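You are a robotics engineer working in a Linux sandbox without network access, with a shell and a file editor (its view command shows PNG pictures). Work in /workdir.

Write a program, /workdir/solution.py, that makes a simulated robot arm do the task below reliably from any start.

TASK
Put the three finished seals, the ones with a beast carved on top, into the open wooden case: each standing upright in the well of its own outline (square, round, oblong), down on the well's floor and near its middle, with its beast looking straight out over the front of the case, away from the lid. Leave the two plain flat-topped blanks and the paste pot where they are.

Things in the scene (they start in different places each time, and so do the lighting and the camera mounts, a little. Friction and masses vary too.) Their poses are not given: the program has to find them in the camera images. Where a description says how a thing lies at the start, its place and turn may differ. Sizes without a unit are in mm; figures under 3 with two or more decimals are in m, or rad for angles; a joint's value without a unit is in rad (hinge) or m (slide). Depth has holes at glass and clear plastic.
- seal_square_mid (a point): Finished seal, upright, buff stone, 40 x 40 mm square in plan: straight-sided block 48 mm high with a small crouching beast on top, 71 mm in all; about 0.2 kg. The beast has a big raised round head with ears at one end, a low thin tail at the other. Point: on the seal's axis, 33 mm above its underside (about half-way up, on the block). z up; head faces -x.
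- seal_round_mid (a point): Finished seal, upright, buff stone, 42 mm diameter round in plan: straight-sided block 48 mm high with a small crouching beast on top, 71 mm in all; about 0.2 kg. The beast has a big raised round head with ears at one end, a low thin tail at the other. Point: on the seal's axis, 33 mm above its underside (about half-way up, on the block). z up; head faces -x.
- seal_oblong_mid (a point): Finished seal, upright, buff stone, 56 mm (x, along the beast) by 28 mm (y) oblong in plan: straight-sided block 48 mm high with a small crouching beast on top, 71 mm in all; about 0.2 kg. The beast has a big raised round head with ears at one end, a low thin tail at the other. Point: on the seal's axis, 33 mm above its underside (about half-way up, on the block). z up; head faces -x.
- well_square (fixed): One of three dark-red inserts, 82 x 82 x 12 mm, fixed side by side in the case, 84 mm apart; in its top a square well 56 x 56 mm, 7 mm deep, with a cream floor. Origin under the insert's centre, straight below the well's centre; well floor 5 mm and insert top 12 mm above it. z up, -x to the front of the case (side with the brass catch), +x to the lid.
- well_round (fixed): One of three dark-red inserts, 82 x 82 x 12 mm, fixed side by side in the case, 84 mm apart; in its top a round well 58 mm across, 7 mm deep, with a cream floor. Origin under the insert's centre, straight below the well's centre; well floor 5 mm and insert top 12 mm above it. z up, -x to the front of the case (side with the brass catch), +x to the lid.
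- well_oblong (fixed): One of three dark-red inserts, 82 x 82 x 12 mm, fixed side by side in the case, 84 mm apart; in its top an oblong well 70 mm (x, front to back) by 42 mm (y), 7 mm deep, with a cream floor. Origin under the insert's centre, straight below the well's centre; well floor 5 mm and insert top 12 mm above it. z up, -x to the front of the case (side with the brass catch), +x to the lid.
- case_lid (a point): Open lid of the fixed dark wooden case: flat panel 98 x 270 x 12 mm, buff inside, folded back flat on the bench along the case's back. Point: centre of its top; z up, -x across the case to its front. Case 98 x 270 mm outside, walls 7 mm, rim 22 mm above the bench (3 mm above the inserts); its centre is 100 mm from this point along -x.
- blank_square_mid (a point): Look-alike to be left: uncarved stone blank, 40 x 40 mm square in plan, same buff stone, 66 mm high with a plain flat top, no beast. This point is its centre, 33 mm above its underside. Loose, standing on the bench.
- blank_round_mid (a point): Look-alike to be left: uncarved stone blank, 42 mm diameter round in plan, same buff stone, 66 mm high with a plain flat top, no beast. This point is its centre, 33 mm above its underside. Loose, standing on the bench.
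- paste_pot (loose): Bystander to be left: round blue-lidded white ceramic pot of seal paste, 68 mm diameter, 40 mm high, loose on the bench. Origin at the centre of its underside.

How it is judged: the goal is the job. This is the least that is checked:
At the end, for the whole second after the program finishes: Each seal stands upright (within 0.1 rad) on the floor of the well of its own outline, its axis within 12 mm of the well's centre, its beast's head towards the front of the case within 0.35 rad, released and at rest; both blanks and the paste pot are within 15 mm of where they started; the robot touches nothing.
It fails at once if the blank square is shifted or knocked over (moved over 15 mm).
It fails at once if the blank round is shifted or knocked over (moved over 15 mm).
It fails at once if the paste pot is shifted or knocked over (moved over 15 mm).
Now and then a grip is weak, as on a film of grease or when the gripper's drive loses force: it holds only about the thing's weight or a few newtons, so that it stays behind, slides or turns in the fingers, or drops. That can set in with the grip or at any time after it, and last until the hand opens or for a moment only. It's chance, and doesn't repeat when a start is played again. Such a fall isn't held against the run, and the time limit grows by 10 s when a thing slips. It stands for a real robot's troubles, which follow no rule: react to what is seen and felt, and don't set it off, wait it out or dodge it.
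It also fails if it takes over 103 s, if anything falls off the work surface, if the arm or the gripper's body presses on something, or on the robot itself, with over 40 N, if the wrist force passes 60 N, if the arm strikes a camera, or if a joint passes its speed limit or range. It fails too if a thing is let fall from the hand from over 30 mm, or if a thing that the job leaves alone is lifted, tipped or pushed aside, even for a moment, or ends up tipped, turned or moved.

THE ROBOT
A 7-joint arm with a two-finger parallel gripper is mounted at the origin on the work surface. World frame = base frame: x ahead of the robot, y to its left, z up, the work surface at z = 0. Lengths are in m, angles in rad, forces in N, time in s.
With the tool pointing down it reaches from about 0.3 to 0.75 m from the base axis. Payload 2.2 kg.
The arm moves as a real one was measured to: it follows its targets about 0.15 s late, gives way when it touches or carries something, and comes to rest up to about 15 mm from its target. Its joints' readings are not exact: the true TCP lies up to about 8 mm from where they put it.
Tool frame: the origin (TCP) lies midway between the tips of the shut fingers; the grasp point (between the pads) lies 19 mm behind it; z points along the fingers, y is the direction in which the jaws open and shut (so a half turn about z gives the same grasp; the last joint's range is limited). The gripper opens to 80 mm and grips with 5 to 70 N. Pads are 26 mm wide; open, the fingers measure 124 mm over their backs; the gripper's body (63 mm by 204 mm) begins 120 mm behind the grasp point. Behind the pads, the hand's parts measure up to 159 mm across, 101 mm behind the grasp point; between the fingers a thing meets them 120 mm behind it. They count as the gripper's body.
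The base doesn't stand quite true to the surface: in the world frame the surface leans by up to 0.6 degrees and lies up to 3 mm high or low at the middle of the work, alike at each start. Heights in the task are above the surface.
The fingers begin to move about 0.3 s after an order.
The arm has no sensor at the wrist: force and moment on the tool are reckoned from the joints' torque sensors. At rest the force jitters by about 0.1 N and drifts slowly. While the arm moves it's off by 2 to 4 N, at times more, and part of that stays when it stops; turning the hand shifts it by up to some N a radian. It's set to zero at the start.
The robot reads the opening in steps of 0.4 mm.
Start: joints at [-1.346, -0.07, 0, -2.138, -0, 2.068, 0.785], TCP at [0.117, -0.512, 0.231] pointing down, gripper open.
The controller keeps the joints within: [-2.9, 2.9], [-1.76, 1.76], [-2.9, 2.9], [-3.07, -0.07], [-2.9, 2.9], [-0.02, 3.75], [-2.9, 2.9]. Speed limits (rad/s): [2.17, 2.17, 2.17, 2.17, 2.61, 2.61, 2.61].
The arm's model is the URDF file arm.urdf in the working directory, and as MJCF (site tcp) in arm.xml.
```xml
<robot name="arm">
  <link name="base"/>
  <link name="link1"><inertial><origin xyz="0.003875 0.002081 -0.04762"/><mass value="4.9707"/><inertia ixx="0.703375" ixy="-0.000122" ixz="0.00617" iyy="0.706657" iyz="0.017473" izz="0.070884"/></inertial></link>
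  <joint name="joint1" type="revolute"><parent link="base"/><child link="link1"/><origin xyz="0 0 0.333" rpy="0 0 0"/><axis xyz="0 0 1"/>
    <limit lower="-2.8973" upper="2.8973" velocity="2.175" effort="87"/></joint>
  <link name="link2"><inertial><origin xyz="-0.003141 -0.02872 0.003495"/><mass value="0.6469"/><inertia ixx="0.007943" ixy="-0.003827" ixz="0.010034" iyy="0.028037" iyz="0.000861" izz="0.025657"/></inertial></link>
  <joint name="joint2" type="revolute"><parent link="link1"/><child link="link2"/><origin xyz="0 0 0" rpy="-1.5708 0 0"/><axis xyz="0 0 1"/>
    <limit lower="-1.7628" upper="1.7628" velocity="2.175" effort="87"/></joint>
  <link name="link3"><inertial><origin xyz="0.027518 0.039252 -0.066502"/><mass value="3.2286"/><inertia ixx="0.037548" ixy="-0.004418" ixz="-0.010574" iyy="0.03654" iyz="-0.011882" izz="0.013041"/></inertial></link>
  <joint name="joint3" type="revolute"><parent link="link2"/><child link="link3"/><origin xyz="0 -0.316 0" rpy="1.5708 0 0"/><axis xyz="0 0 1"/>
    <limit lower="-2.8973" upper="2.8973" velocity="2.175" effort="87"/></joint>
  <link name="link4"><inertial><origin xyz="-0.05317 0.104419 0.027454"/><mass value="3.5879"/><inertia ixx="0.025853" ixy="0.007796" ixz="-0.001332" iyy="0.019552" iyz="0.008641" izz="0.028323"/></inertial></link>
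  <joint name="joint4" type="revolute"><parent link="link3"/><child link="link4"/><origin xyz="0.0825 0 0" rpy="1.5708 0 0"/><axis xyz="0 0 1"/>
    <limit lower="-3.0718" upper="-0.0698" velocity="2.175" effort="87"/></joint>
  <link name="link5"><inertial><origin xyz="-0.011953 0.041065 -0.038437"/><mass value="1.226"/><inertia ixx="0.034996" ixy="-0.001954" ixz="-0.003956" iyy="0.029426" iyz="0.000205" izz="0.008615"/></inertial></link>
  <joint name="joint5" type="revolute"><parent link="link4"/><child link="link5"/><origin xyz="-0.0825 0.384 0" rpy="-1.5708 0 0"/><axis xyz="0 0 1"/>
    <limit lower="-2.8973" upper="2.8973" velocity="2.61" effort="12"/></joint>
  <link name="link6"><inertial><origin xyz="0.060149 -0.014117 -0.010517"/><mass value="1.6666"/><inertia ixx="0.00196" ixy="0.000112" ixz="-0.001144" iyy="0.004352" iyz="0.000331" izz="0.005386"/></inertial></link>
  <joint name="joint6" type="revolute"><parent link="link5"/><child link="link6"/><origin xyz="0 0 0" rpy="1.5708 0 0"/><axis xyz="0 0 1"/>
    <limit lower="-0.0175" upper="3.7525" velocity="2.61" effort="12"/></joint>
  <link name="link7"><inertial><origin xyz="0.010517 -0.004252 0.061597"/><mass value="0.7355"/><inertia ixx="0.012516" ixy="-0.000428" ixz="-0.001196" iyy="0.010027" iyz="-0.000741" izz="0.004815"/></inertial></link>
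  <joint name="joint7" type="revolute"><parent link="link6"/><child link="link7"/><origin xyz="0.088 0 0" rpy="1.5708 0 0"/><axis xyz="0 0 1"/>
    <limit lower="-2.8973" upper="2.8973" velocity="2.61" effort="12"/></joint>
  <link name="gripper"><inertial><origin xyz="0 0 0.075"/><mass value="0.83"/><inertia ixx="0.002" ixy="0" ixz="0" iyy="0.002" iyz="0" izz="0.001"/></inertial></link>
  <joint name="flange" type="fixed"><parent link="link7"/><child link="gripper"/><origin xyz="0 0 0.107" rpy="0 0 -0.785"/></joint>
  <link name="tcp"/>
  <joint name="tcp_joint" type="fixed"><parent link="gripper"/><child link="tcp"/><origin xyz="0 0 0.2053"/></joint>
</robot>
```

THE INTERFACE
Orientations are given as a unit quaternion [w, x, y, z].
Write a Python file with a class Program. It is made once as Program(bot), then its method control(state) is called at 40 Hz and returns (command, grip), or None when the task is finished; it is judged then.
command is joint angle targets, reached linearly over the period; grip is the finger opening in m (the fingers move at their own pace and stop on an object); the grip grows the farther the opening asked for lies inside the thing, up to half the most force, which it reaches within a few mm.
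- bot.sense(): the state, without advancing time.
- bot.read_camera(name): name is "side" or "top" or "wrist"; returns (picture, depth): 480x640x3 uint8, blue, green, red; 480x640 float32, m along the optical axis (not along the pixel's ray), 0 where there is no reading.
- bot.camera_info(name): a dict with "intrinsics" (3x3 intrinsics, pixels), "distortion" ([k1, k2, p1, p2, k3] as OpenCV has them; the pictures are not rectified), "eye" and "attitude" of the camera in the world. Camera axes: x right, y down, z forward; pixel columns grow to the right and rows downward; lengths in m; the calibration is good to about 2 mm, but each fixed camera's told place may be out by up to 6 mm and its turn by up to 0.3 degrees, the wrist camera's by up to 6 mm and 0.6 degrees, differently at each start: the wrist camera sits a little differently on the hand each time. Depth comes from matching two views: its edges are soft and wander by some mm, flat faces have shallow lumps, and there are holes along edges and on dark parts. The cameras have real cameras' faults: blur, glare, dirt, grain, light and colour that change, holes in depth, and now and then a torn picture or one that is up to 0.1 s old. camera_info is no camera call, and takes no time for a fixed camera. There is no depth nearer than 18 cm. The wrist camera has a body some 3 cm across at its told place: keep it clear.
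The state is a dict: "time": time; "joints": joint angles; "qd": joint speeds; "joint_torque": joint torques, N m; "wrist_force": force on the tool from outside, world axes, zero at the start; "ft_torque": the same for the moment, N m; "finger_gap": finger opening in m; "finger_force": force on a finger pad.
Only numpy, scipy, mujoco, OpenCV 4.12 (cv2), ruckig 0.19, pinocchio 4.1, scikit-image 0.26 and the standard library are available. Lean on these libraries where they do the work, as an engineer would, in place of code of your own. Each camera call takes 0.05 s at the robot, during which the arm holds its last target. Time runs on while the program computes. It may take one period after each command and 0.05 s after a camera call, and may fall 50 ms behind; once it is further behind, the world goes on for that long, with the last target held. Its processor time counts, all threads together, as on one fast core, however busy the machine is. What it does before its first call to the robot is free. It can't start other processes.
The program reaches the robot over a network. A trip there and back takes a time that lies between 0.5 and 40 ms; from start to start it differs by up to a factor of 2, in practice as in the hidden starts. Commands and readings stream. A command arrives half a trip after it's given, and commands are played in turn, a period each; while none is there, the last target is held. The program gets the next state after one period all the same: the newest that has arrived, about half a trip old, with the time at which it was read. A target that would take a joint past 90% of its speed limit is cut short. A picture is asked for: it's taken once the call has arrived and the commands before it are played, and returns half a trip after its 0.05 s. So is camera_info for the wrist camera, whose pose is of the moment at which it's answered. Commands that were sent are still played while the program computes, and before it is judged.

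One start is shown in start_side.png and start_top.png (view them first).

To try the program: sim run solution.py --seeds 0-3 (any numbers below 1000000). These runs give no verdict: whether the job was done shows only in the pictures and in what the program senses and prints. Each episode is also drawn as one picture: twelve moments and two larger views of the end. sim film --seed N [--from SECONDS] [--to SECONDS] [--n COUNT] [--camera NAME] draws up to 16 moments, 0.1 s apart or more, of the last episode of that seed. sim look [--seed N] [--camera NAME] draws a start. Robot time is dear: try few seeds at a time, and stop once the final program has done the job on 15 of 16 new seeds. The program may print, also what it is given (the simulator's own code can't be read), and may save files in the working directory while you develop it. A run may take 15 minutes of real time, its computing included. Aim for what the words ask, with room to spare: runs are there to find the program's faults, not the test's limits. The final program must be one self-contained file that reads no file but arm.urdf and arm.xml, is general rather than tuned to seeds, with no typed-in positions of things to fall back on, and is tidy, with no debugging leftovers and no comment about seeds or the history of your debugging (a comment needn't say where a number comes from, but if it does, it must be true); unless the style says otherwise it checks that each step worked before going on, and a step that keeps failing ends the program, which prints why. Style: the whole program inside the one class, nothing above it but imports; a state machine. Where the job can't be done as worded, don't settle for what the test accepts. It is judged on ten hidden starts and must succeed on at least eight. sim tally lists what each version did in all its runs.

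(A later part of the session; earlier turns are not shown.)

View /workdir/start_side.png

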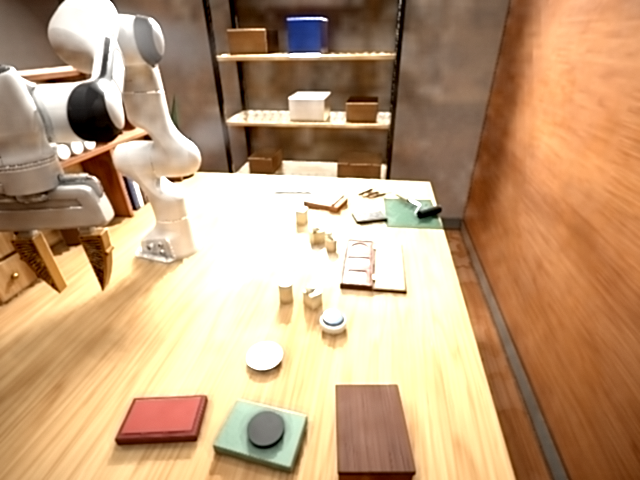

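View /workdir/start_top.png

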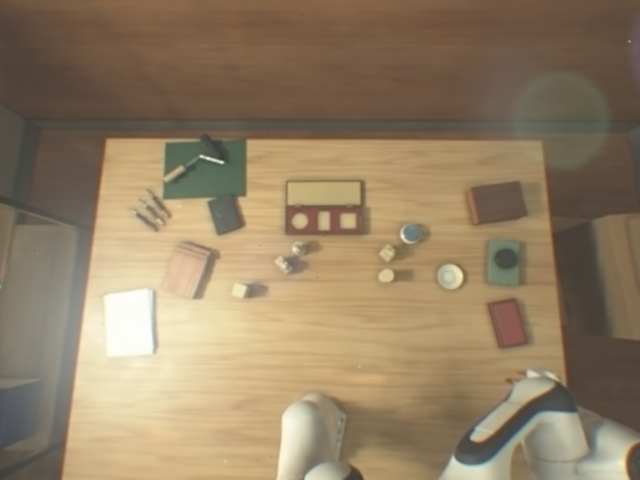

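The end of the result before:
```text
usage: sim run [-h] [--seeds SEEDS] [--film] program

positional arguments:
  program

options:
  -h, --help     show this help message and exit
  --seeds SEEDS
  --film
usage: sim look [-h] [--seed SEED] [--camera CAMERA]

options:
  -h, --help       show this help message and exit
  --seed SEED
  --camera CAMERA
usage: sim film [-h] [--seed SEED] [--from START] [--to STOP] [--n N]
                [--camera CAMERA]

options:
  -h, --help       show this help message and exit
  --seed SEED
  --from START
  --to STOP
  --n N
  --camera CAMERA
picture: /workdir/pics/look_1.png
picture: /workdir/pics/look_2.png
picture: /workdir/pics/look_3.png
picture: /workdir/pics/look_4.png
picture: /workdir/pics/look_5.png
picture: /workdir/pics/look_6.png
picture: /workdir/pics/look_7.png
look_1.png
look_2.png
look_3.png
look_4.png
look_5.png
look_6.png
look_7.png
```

```bash
cd /workdir; python -c "
import cv2,numpy as np
im=[cv2.imread(f'pics/look_{i}.png') for i in range(1,8)]
print([i.shape for i in im])
cv2.imwrite('m.png',np.vstack([np.hstack(im[:3]),np.hstack(im[3:6])]))"
```

View /workdir/m.png

View /workdir/pics/look_7.png

```text
[(480, 640, 3), (480, 640, 3), (480, 640, 3), (480, 640, 3), (480, 640, 3), (480, 640, 3), (480, 640, 3)]
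```

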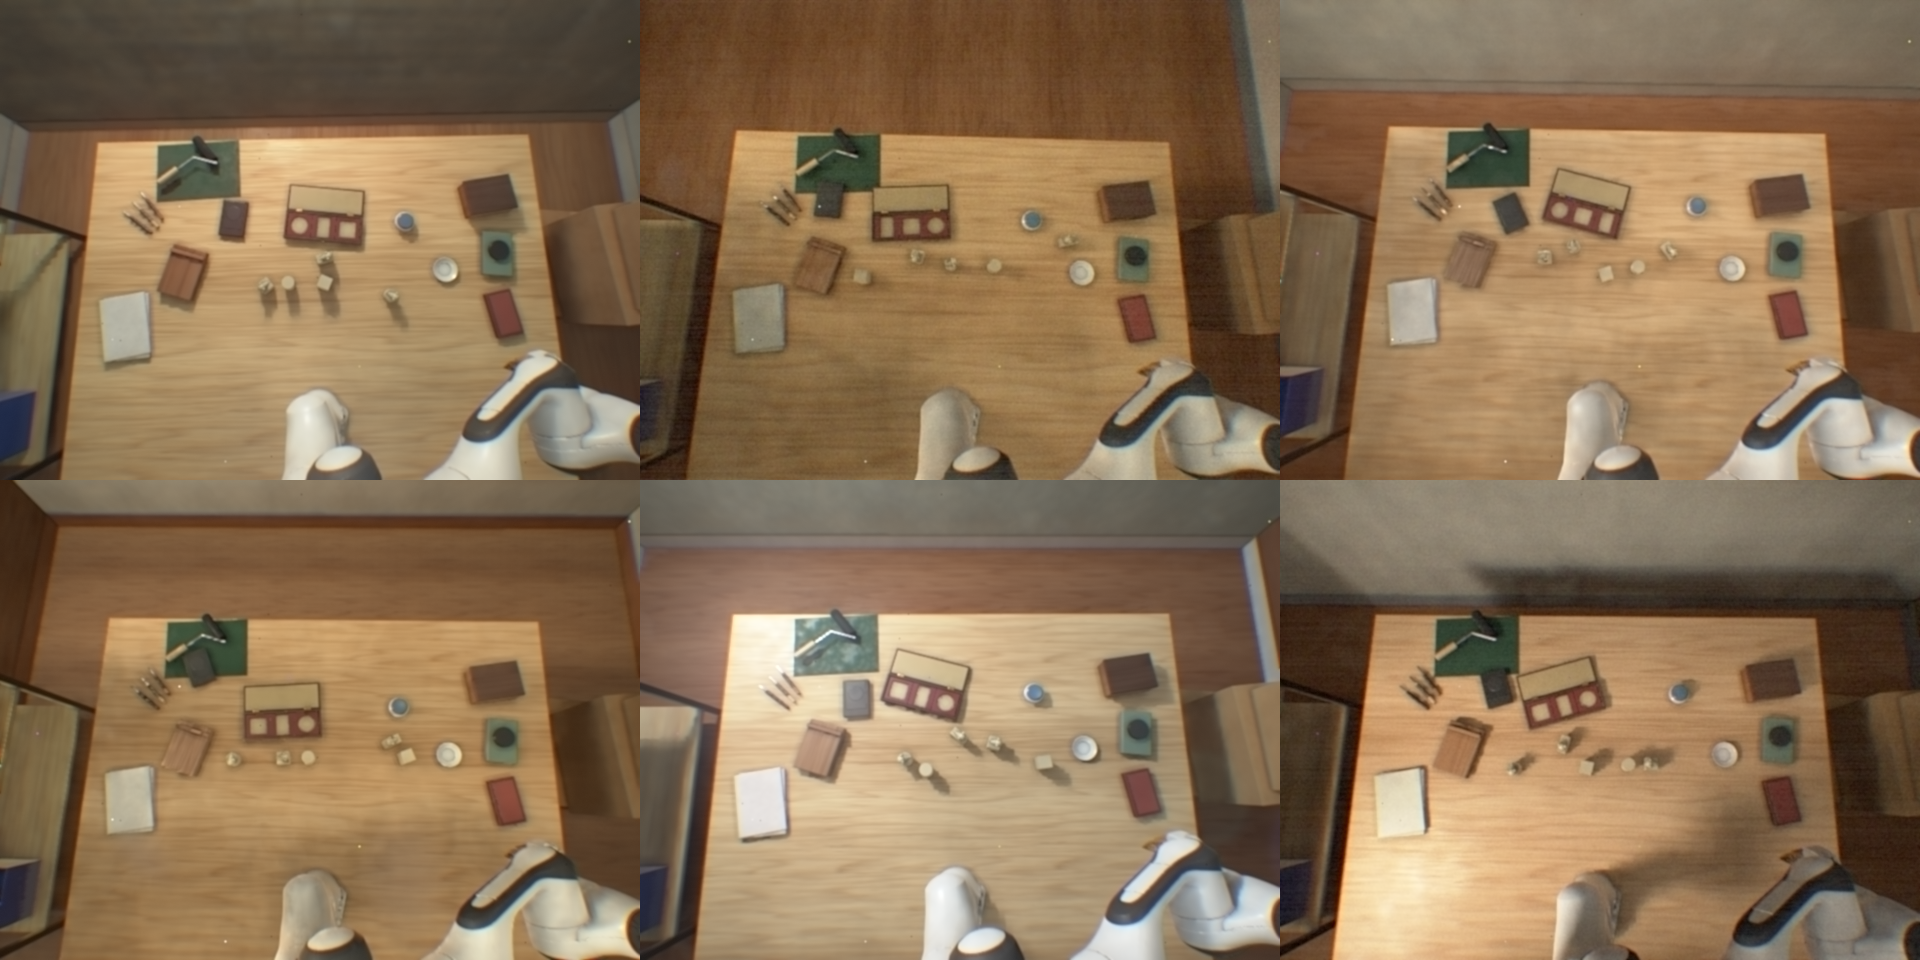

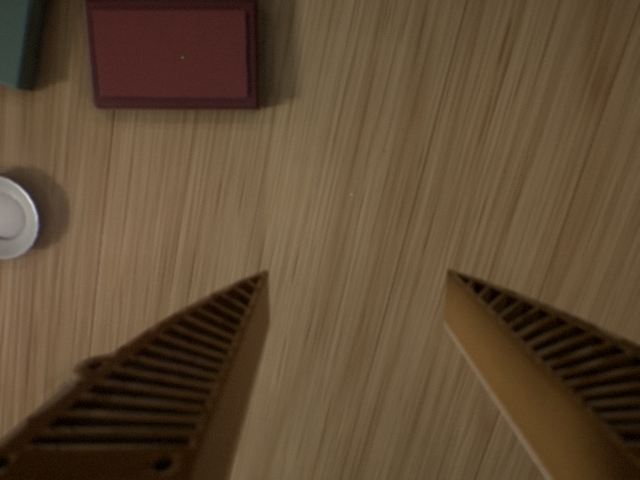

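```bash
cd /workdir; mkdir -p data; cat > probe.py <<'E'
import numpy as np, mujoco, pickle, time, os
from scipy.spatial.transform import Rotation as Ro
class Program:
    def __init__(s,bot):
        s.bot=bot; s.m=mujoco.MjModel.from_xml_path('arm.xml'); s.d=mujoco.MjData(s.m)
        s.g=s.run(); s.rec=[]; s.log=[]; s.grip=0.08
    def fk(s,q):
        s.d.qpos[:]=q; mujoco.mj_kinematics(s.m,s.d); mujoco.mj_comPos(s.m,s.d)
        return s.d.site_xpos[0].copy(), s.d.site_xmat[0].reshape(3,3).copy()
    def ik(s,p,R,q):
        q=q.copy(); J=np.zeros((6,7))
        for i in range(60):
            a,B=s.fk(q); e=np.r_[p-a,Ro.from_matrix(R@B.T).as_rotvec()]
            mujoco.mj_jacSite(s.m,s.d,J[:3],J[3:],0); K=J.copy(); K[:,2]=0
            q+=np.clip(K.T@np.linalg.solve(K@K.T+1e-4*np.eye(6),e),-.2,.2)
        return q
    def snap(s,n):
        st=s.bot.sense(); i=s.bot.camera_info(n); im,d=s.bot.read_camera(n)
        s.rec.append(dict(n=n,info=i,im=im,d=d,st=st,fk=s.fk(st['joints']),cmd=s.fk(s.q)))
    def go(s,p,yaw,T=2):
        R=Ro.from_euler('z',yaw).as_matrix()@np.diag([1,-1,-1.])
        q0=s.q.copy(); q1=s.ik(np.array(p),R,q0)
        for i in range(1,int(T*40)+1):
            u=i/(T*40); s.q=q0+(q1-q0)*(u**3*(10-15*u+6*u*u)); yield
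        for i in range(30): yield
    def run(s):
        s.q=np.array(s.st['joints'])
        for n in ['top','top','top','side','wrist']: s.snap(n); yield
        for p,y,T in [((.42,-.22,.2),0,2.5),((.42,0,.2),0,1.5),((.42,.2,.2),0,1.5),((.56,0.05,.2),0,1.5),((.56,0.05,.12),0,1),((.45,0.05,.12),0,1),((.5,0.05,.12),1.57,2),((.5,0.05,.12),-1.57,3)]:
            yield from s.go(p,y,T); s.snap('wrist'); yield; s.snap('wrist')
        s.grip=.04
        for i in range(40): yield
        s.snap('wrist'); s.grip=0
        for i in range(40): yield
        s.snap('wrist')
        pickle.dump((s.rec,s.log),open(f'data/p{time.time():.0f}_{os.getpid()}.pk','wb'))
    def control(s,st):
        s.st=st
        try: next(s.g)
        except StopIteration: return None
        s.log.append((st,s.q.copy()))
        return s.q,s.grip
E
time sim run probe.py --seeds 0-2; ls data
```

```text
seed 0: ran (25.49 s, 0.38 s of it while the program computed)
  peaks (forces smoothed over 0.04 s; joint_speed as a share of its limit): {'wrist_N': 1.17, 'joint_speed': 0.75}
seed 1: ran (25.62 s, 0.52 s of it while the program computed)
  peaks (forces smoothed over 0.04 s; joint_speed as a share of its limit): {'wrist_N': 1.17, 'joint_speed': 0.75}
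seed 2: ran (25.41 s, 0.47 s of it while the program computed)
  peaks (forces smoothed over 0.04 s; joint_speed as a share of its limit): {'wrist_N': 1.17, 'joint_speed': 0.75}
seed 0 drawn, picture: /workdir/pics/film_3_0.png
seed 1 drawn, picture: /workdir/pics/film_3_1.png
seed 2 drawn, picture: /workdir/pics/film_3_2.png
3 run
p1799222614_1347.pk
p1799222614_1348.pk
p1799222620_1349.pk

real	1m0.506s
user	0m0.035s
sys	0m0.012s
```

```bash
cd /workdir; cat > v.py <<'E'
import pickle,glob,numpy as np,cv2
from scipy.spatial.transform import Rotation as Ro
np.set_printoptions(precision=4,suppress=True,linewidth=160)
for k,f in enumerate(sorted(glob.glob('data/p*.pk'))):
    rec,log=pickle.load(open(f,'rb'))
    print(f)
    for i,r in enumerate(rec):
        inf=r['info']; a=inf['attitude']; R=Ro.from_quat(a,scalar_first=True).as_matrix()
        if i in(0,3,4): print(r['n'],inf)
        if r['n']=='wrist' and i%2==1:
            p,B=r['fk']; print(i,'cam in tool',B.T@(inf['eye']-p),Ro.from_matrix(B.T@R).as_euler('xyz'),'err',p-r['cmd'][0],Ro.from_matrix(B@r['cmd'][1].T).as_rotvec(),r['st']['wrist_force'],r['st']['finger_gap'])
    t=[]
    for i in [5,7,9,11,13,21]:
        r=rec[i]; d=r['d']; c=cv2.applyColorMap(np.clip((d-.18)/.25*255,0,255).astype('u1'),cv2.COLORMAP_TURBO); c[d==0]=0
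        t.append(np.vstack([r['im'],c]))
    cv2.imwrite(f'w{k}.png',np.vstack([np.hstack(t[:3]),np.hstack(t[3:])]))
E
python v.py
```

View /workdir/w0.png

View /workdir/pics/film_3_0.png

```text
data/p1799222614_1347.pk
top {'intrinsics': array([[349.6933,   0.    , 320.8467],
       [  0.    , 349.48  , 244.4067],
       [  0.    ,   0.    ,   1.    ]]), 'distortion': array([0., 0., 0., 0., 0.]), 'eye': array([ 0.3131, -0.0155,  1.1947]), 'attitude': array([ 0.0689, -0.6967,  0.7112, -0.0646])}
side {'intrinsics': array([[349.6933,   0.    , 320.8467],
       [  0.    , 349.48  , 244.4067],
       [  0.    ,   0.    ,   1.    ]]), 'distortion': array([0., 0., 0., 0., 0.]), 'eye': array([ 0.6841, -0.9824,  0.6366]), 'attitude': array([-0.4909,  0.8685,  0.0523, -0.0449])}
wrist {'intrinsics': array([[432.4,   0. , 320.5],
       [  0. , 432.2, 239.9],
       [  0. ,   0. ,   1. ]]), 'distortion': array([-0.028 ,  0.0185,  0.    ,  0.    ,  0.    ]), 'eye': array([ 0.1514, -0.5737,  0.4134]), 'attitude': array([-0.0128, -0.1112,  0.9869,  0.1163])}
5 cam in tool [ 0.0675 -0.0197 -0.1841] [-0.2316 -0.0007  1.5712] err [-0.0015  0.0002 -0.0019] [ 0.0103  0.0258 -0.0178] [ 1.2764  4.6809 -0.2885] 0.08018
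7 cam in tool [ 0.0675 -0.0197 -0.1841] [-0.2315 -0.0006  1.5713] err [-0.0023 -0.0019 -0.0012] [-0.0041  0.0266  0.0197] [0.3325 3.8767 0.2358] 0.08018
9 cam in tool [ 0.0675 -0.0197 -0.1841] [-0.2316 -0.0007  1.5713] err [-0.0055 -0.0036 -0.0014] [-0.0072  0.0091  0.0214] [1.3527 4.2043 0.9512] 0.08018
11 cam in tool [ 0.0675 -0.0197 -0.1841] [-0.2316 -0.0007  1.5713] err [ 0.0018  0.0004 -0.0028] [ 0.0013 -0.0202 -0.0169] [ 1.7616  4.4671 -0.2203] 0.08018
13 cam in tool [ 0.0675 -0.0197 -0.1842] [-0.2315 -0.0007  1.5713] err [-0.0031 -0.0003 -0.0019] [-0.0041  0.0221 -0.0168] [0.4782 4.6004 1.9735] 0.08018
15 cam in tool [ 0.0675 -0.0197 -0.1841] [-0.2316 -0.0007  1.5713] err [-0.0029 -0.0018 -0.001 ] [-0.0026  0.0245  0.0008] [ 0.9991  4.6869 -0.7508] 0.08018
17 cam in tool [ 0.0675 -0.0197 -0.1841] [-0.2316 -0.0006  1.5712] err [-0.0039  0.0018 -0.001 ] [ 0.0001 -0.0008 -0.0158] [-2.9786  6.0787  0.0934] 0.08018
19 cam in tool [ 0.0675 -0.0197 -0.1841] [-0.2316 -0.0007  1.5713] err [-0.0038  0.0006 -0.0014] [ 0.     -0.0002  0.023 ] [ 0.19   -0.2832 -0.1779] 0.08018
21 cam in tool [ 0.0675 -0.0197 -0.1841] [-0.2316 -0.0006  1.5713] err [-0.0038  0.0006 -0.0014] [ 0.     -0.0002  0.0229] [ 0.3027 -0.0708 -0.0248] 0.039900000000000005
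data/p1799222614_1348.pk
top {'intrinsics': array([[349.6933,   0.    , 320.8467],
       [  0.    , 349.48  , 244.4067],
       [  0.    ,   0.    ,   1.    ]]), 'distortion': array([0., 0., 0., 0., 0.]), 'eye': array([0.3246, 0.0014, 1.2   ]), 'attitude': array([-0.057 ,  0.7099, -0.6982,  0.0732])}
side {'intrinsics': array([[349.6933,   0.    , 320.8467],
       [  0.    , 349.48  , 244.4067],
       [  0.    ,   0.    ,   1.    ]]), 'distortion': array([0., 0., 0., 0., 0.]), 'eye': array([ 0.6805, -0.9785,  0.6584]), 'attitude': array([-0.48  ,  0.8742,  0.0664, -0.0306])}
wrist {'intrinsics': array([[432.4,   0. , 320.5],
       [  0. , 432.2, 239.9],
       [  0. ,   0. ,   1. ]]), 'distortion': array([-0.028 ,  0.0185,  0.    ,  0.    ,  0.    ]), 'eye': array([ 0.1514, -0.5736,  0.4134]), 'attitude': array([-0.0128, -0.1112,  0.9869,  0.1163])}
5 cam in tool [ 0.0675 -0.0197 -0.1841] [-0.2316 -0.0006  1.5713] err [-0.0015  0.0002 -0.0019] [ 0.0103  0.0259 -0.0178] [ 0.674  -0.3203  1.0078] 0.08018
7 cam in tool [ 0.0675 -0.0197 -0.1841] [-0.2316 -0.0007  1.5713] err [-0.0023 -0.0019 -0.0012] [-0.0042  0.0265  0.0197] [-0.1013  0.4613  0.8944] 0.08018
9 cam in tool [ 0.0675 -0.0197 -0.1841] [-0.2316 -0.0006  1.5713] err [-0.0055 -0.0036 -0.0014] [-0.0072  0.0091  0.0214] [-0.031   0.4686  0.3711] 0.08018
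11 cam in tool [ 0.0675 -0.0197 -0.1841] [-0.2316 -0.0007  1.5713] err [ 0.0018  0.0004 -0.0028] [ 0.0014 -0.0203 -0.0169] [-0.3619  0.2492 -0.3479] 0.08018
13 cam in tool [ 0.0675 -0.0197 -0.1841] [-0.2316 -0.0007  1.5713] err [-0.0031 -0.0003 -0.0019] [-0.0041  0.0221 -0.0168] [0.1297 0.2405 0.4622] 0.08018
15 cam in tool [ 0.0675 -0.0197 -0.1841] [-0.2316 -0.0006  1.5712] err [-0.0029 -0.0018 -0.001 ] [-0.0026  0.0245  0.0007] [ 0.3098  1.312  -0.28  ] 0.08018
17 cam in tool [ 0.0675 -0.0197 -0.1841] [-0.2316 -0.0006  1.5713] err [-0.0039  0.0018 -0.001 ] [ 0.0001 -0.0008 -0.0157] [-2.3717  0.5584 -1.0208] 0.08018
19 cam in tool [ 0.0675 -0.0197 -0.1841] [-0.2316 -0.0007  1.5713] err [-0.0038  0.0006 -0.0014] [ 0.     -0.0002  0.0229] [-0.2168  0.1549 -0.4258] 0.08018
21 cam in tool [ 0.0675 -0.0197 -0.1841] [-0.2316 -0.0007  1.5713] err [-0.0039  0.0006 -0.0014] [ 0.     -0.0001  0.0229] [-0.4267  0.0773 -0.467 ] 0.039900000000000005
data/p1799222620_1349.pk
top {'intrinsics': array([[349.6933,   0.    , 320.8467],
       [  0.    , 349.48  , 244.4067],
       [  0.    ,   0.    ,   1.    ]]), 'distortion': array([0., 0., 0., 0., 0.]), 'eye': array([ 0.3306, -0.026 ,  1.1735]), 'attitude': array([ 0.0642, -0.7016,  0.7068, -0.0635])}
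side {'intrinsics': array([[349.6933,   0.    , 320.8467],
       [  0.    , 349.48  , 244.4067],
       [  0.    ,   0.    ,   1.    ]]), 'distortion': array([0., 0., 0., 0., 0.]), 'eye': array([ 0.6845, -0.9967,  0.6222]), 'attitude': array([-0.4978,  0.8639,  0.068 , -0.0356])}
wrist {'intrinsics': array([[432.4,   0. , 320.5],
       [  0. , 432.2, 239.9],
       [  0. ,   0. ,   1. ]]), 'distortion': array([-0.028 ,  0.0185,  0.    ,  0.    ,  0.    ]), 'eye': array([ 0.1514, -0.5737,  0.4134]), 'attitude': array([-0.0128, -0.1112,  0.9869,  0.1163])}
5 cam in tool [ 0.0675 -0.0197 -0.1841] [-0.2316 -0.0006  1.5713] err [-0.0015  0.0002 -0.002 ] [ 0.0103  0.0259 -0.0178] [-4.4811 -2.2448 -0.5252] 0.08018
7 cam in tool [ 0.0675 -0.0197 -0.1842] [-0.2315 -0.0007  1.5713] err [-0.0023 -0.0019 -0.0012] [-0.0041  0.0266  0.0197] [-5.0439 -2.8407 -0.5798] 0.08018
9 cam in tool [ 0.0675 -0.0197 -0.1841] [-0.2316 -0.0006  1.5713] err [-0.0055 -0.0036 -0.0014] [-0.0072  0.0091  0.0214] [-5.3752 -2.6469  0.1523] 0.08018
11 cam in tool [ 0.0675 -0.0197 -0.1841] [-0.2316 -0.0006  1.5712] err [ 0.0018  0.0004 -0.0028] [ 0.0014 -0.0203 -0.0169] [-5.6819 -1.8337 -0.2371] 0.08018
13 cam in tool [ 0.0675 -0.0197 -0.1841] [-0.2316 -0.0007  1.5713] err [-0.0031 -0.0003 -0.0019] [-0.0041  0.0221 -0.0168] [-4.6193 -1.6962  0.1142] 0.08018
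15 cam in tool [ 0.0675 -0.0197 -0.1841] [-0.2316 -0.0007  1.5713] err [-0.0029 -0.0018 -0.0011] [-0.0026  0.0245  0.0007] [-4.9057 -2.8986 -0.9011] 0.08018
17 cam in tool [ 0.0675 -0.0197 -0.1841] [-0.2316 -0.0006  1.5712] err [-0.0039  0.0018 -0.001 ] [ 0.0001 -0.0008 -0.0157] [-4.045  -9.1089 -1.3116] 0.08018
19 cam in tool [ 0.0675 -0.0197 -0.1841] [-0.2316 -0.0007  1.5713] err [-0.0038  0.0006 -0.0014] [ 0.     -0.0002  0.0229] [-0.2023  0.7999  0.2518] 0.08018
21 cam in tool [ 0.0675 -0.0197 -0.1841] [-0.2316 -0.0006  1.5712] err [-0.0038  0.0006 -0.0014] [ 0.     -0.0002  0.0229] [0.0098 0.6866 0.3613] 0.039900000000000005
```

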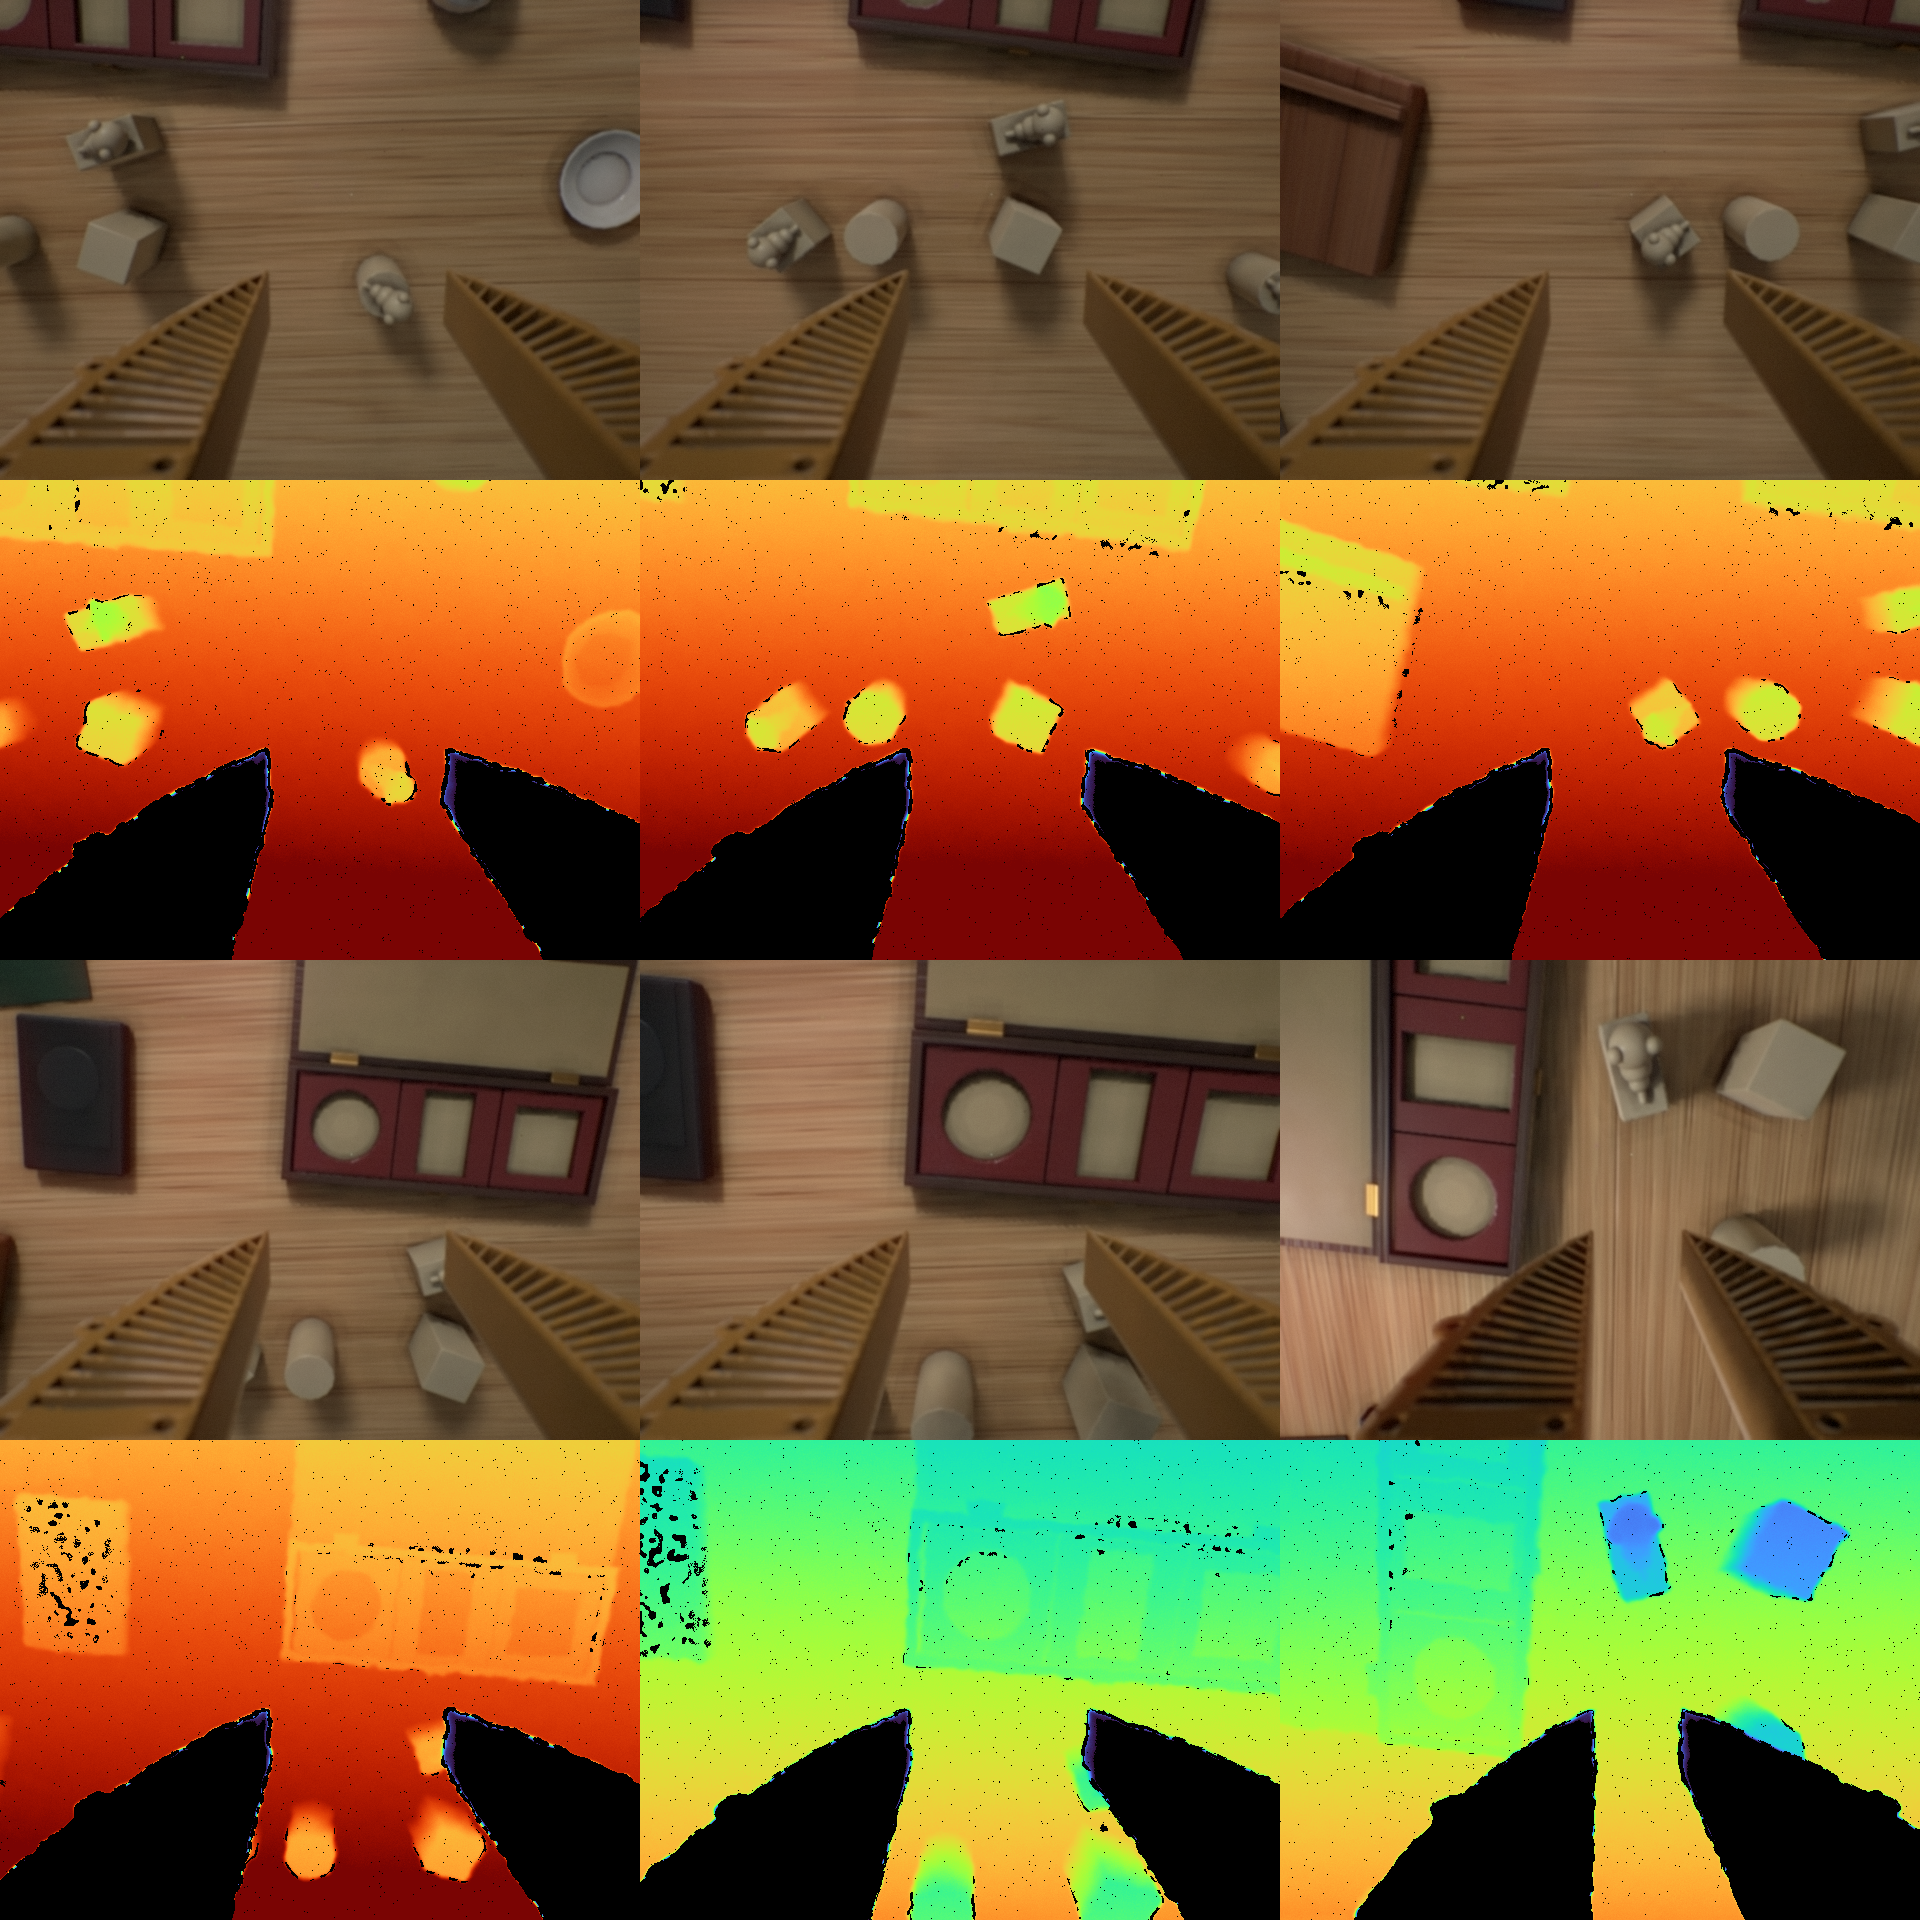

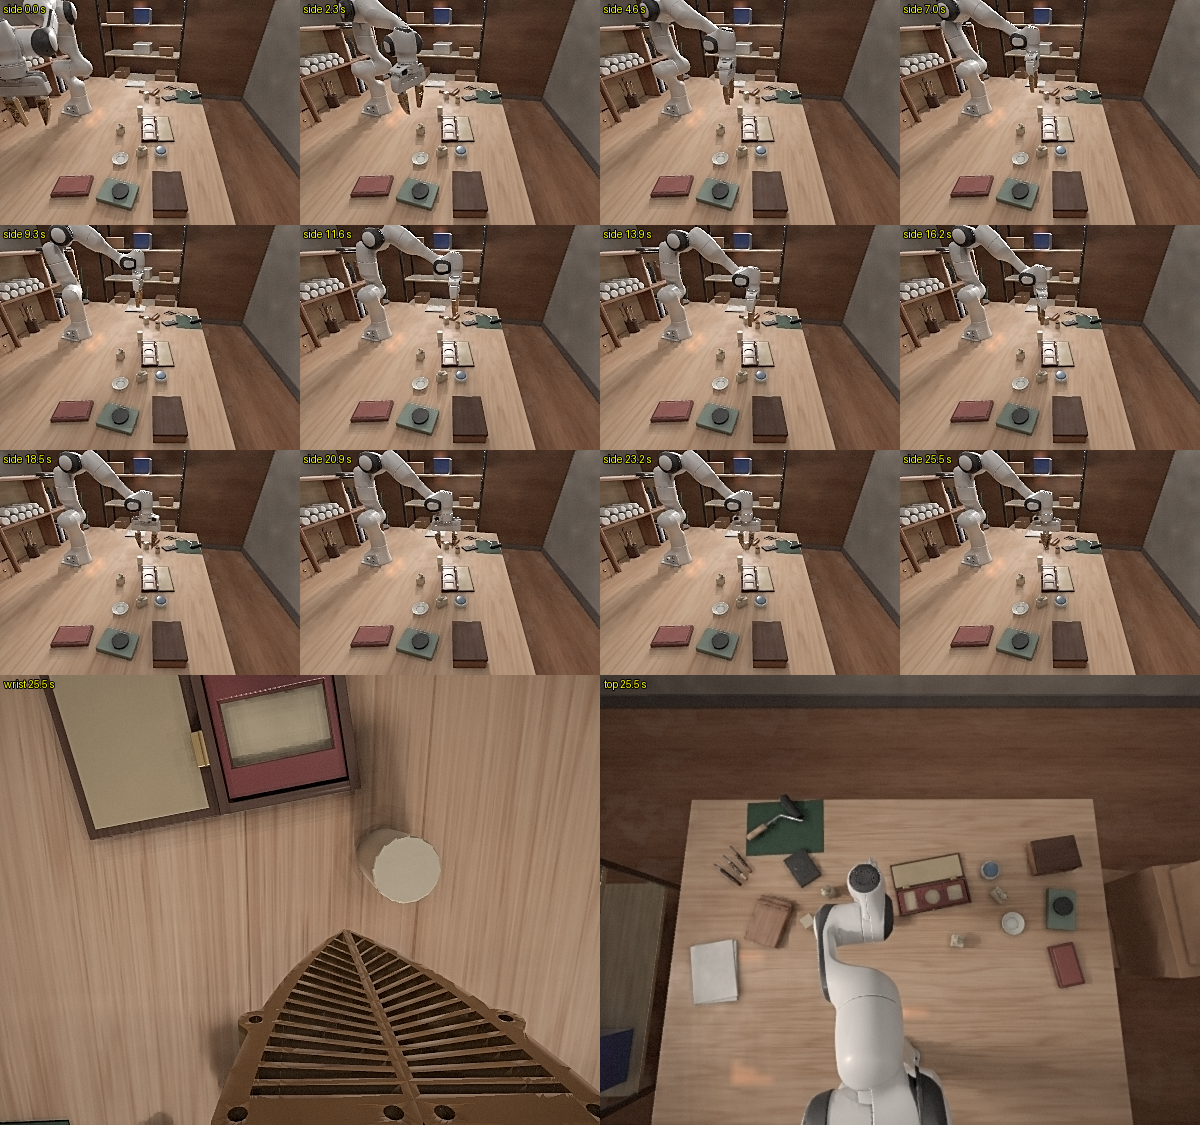

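```bash
cd /workdir; cat > lib.py <<'E'
import pickle,glob,numpy as np,cv2
from scipy.spatial.transform import Rotation as Ro
np.set_printoptions(precision=4,suppress=True,linewidth=160)
def cloud(r):
    inf=r['info']; R=Ro.from_quat(inf['attitude'],scalar_first=True).as_matrix()
    u,v=np.meshgrid(np.arange(640.),np.arange(480.))
    n=cv2.undistortPoints(np.dstack([u,v]).reshape(-1,1,2),inf['intrinsics'],inf['distortion']).reshape(480,640,2)
    return (np.dstack([n,np.ones((480,640))])*r['d'][...,None])@R.T+inf['eye']
def plane(P,ok):
    p=P[ok][::7]; p=p[(abs(p[:,2])<.03)&(p[:,0]>.2)&(p[:,0]<.85)&(abs(p[:,1])<.55)]; c=np.array([0,0,np.median(p[:,2])]); A=np.c_[p[:,:2]-[.5,0],np.ones(len(p))]
    for t in(.01,.006,.004,.003,.003):
        m=abs(A@c-p[:,2])<t; c=np.linalg.lstsq(A[m],p[m,2],rcond=None)[0]
    return c,np.std((A@c-p[:,2])[m])
def col(h,a,b): return cv2.applyColorMap(np.clip((h-a)/(b-a)*255,0,255).astype('u1'),cv2.COLORMAP_TURBO)
E
cat > v2.py <<'E'
from lib import *
t=[]
for k,f in enumerate(sorted(glob.glob('data/p*.pk'))):
    rec,log=pickle.load(open(f,'rb'))
    row=[]
    for i,r in enumerate(rec):
        P=cloud(r); ok=r['d']>0
        if i in (3,4): continue
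        c,s=plane(P,ok); 
        if i%2==1 or i<3: print(k,i,c,round(s,4))
        h=P[...,2]-(P[...,0]-.5)*c[0]-P[...,1]*c[1]-c[2]
        if i<2:
            v=col(h,-.01,.08); v[~ok]=0; row.append(cv2.resize(v[150:330,150:500],None,fx=2,fy=2,interpolation=0))
    row.append(cv2.resize(rec[0]['im'][150:330,150:500],None,fx=2,fy=2))
    t.append(np.hstack(row))
cv2.imwrite('m.png',np.vstack(t))
t=[]
for k,f in enumerate(sorted(glob.glob('data/p*.pk'))):
    rec,log=pickle.load(open(f,'rb'))
    t.append(np.hstack([cv2.resize(rec[i]['im'][240:370,240:480],None,fx=2.6,fy=2.6,interpolation=cv2.INTER_CUBIC) for i in(4,21,22)]))
cv2.imwrite('m2.png',np.vstack(t))
E
python v2.py
```

View /workdir/m.png

View /workdir/m2.png

```text
0 0 [-0.0031  0.0086 -0.0049] 0.0016
0 1 [-0.0024  0.009  -0.0049] 0.0016
0 2 [-0.0025  0.009  -0.005 ] 0.0016
0 5 [-0.0186 -0.0073 -0.0049] 0.0008
0 7 [-0.0112 -0.011  -0.0021] 0.0008
0 9 [-0.003  -0.0117  0.0016] 0.0009
0 11 [-0.0079 -0.0129  0.0002] 0.0009
0 13 [-0.0086 -0.0113  0.0001] 0.0008
0 15 [-0.0091 -0.009  -0.0012] 0.0008
0 17 [-0.0087 -0.0161 -0.0004] 0.0008
0 19 [-0.0026 -0.0097 -0.0006] 0.0008
0 21 [-0.0027 -0.0096 -0.0006] 0.0008
1 0 [0.0007 0.0044 0.0048] 0.0016
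1 1 [0.0004 0.0046 0.0049] 0.0016
1 2 [0.0004 0.0046 0.0051] 0.0016
1 5 [-0.0158 -0.0142 -0.0105] 0.0008
1 7 [-0.0083 -0.0178 -0.0062] 0.0008
1 9 [ 0.0002 -0.0184 -0.001 ] 0.0009
1 11 [-0.0054 -0.0193 -0.0041] 0.0009
1 13 [ 0.0172  0.0184 -0.0027] 0.0016
1 15 [-0.0064 -0.0157 -0.0044] 0.0008
1 17 [-0.0019 -0.0131 -0.0042] 0.0008
1 19 [-0.0094 -0.0123 -0.0042] 0.0008
1 21 [-0.0094 -0.012  -0.0042] 0.0008
2 0 [-0.0019  0.005  -0.0004] 0.0016
2 1 [-0.0021  0.0053 -0.0003] 0.0016
2 2 [-0.0024  0.0054 -0.0003] 0.0016
2 5 [-0.0177 -0.0014 -0.0034] 0.0008
2 7 [-0.0108 -0.0049 -0.002 ] 0.0008
2 9 [-0.0024 -0.0055  0.0006] 0.0008
2 11 [-0.0074 -0.0067 -0.0002] 0.0009
2 13 [-0.0081 -0.005  -0.    ] 0.0008
2 15 [-0.0086 -0.0029 -0.0012] 0.0008
2 17 [-0.0148 -0.0153 -0.0002] 0.0008
2 19 [ 0.0033 -0.0101 -0.0004] 0.0008
2 21 [ 0.0033 -0.01   -0.0004] 0.0007
```

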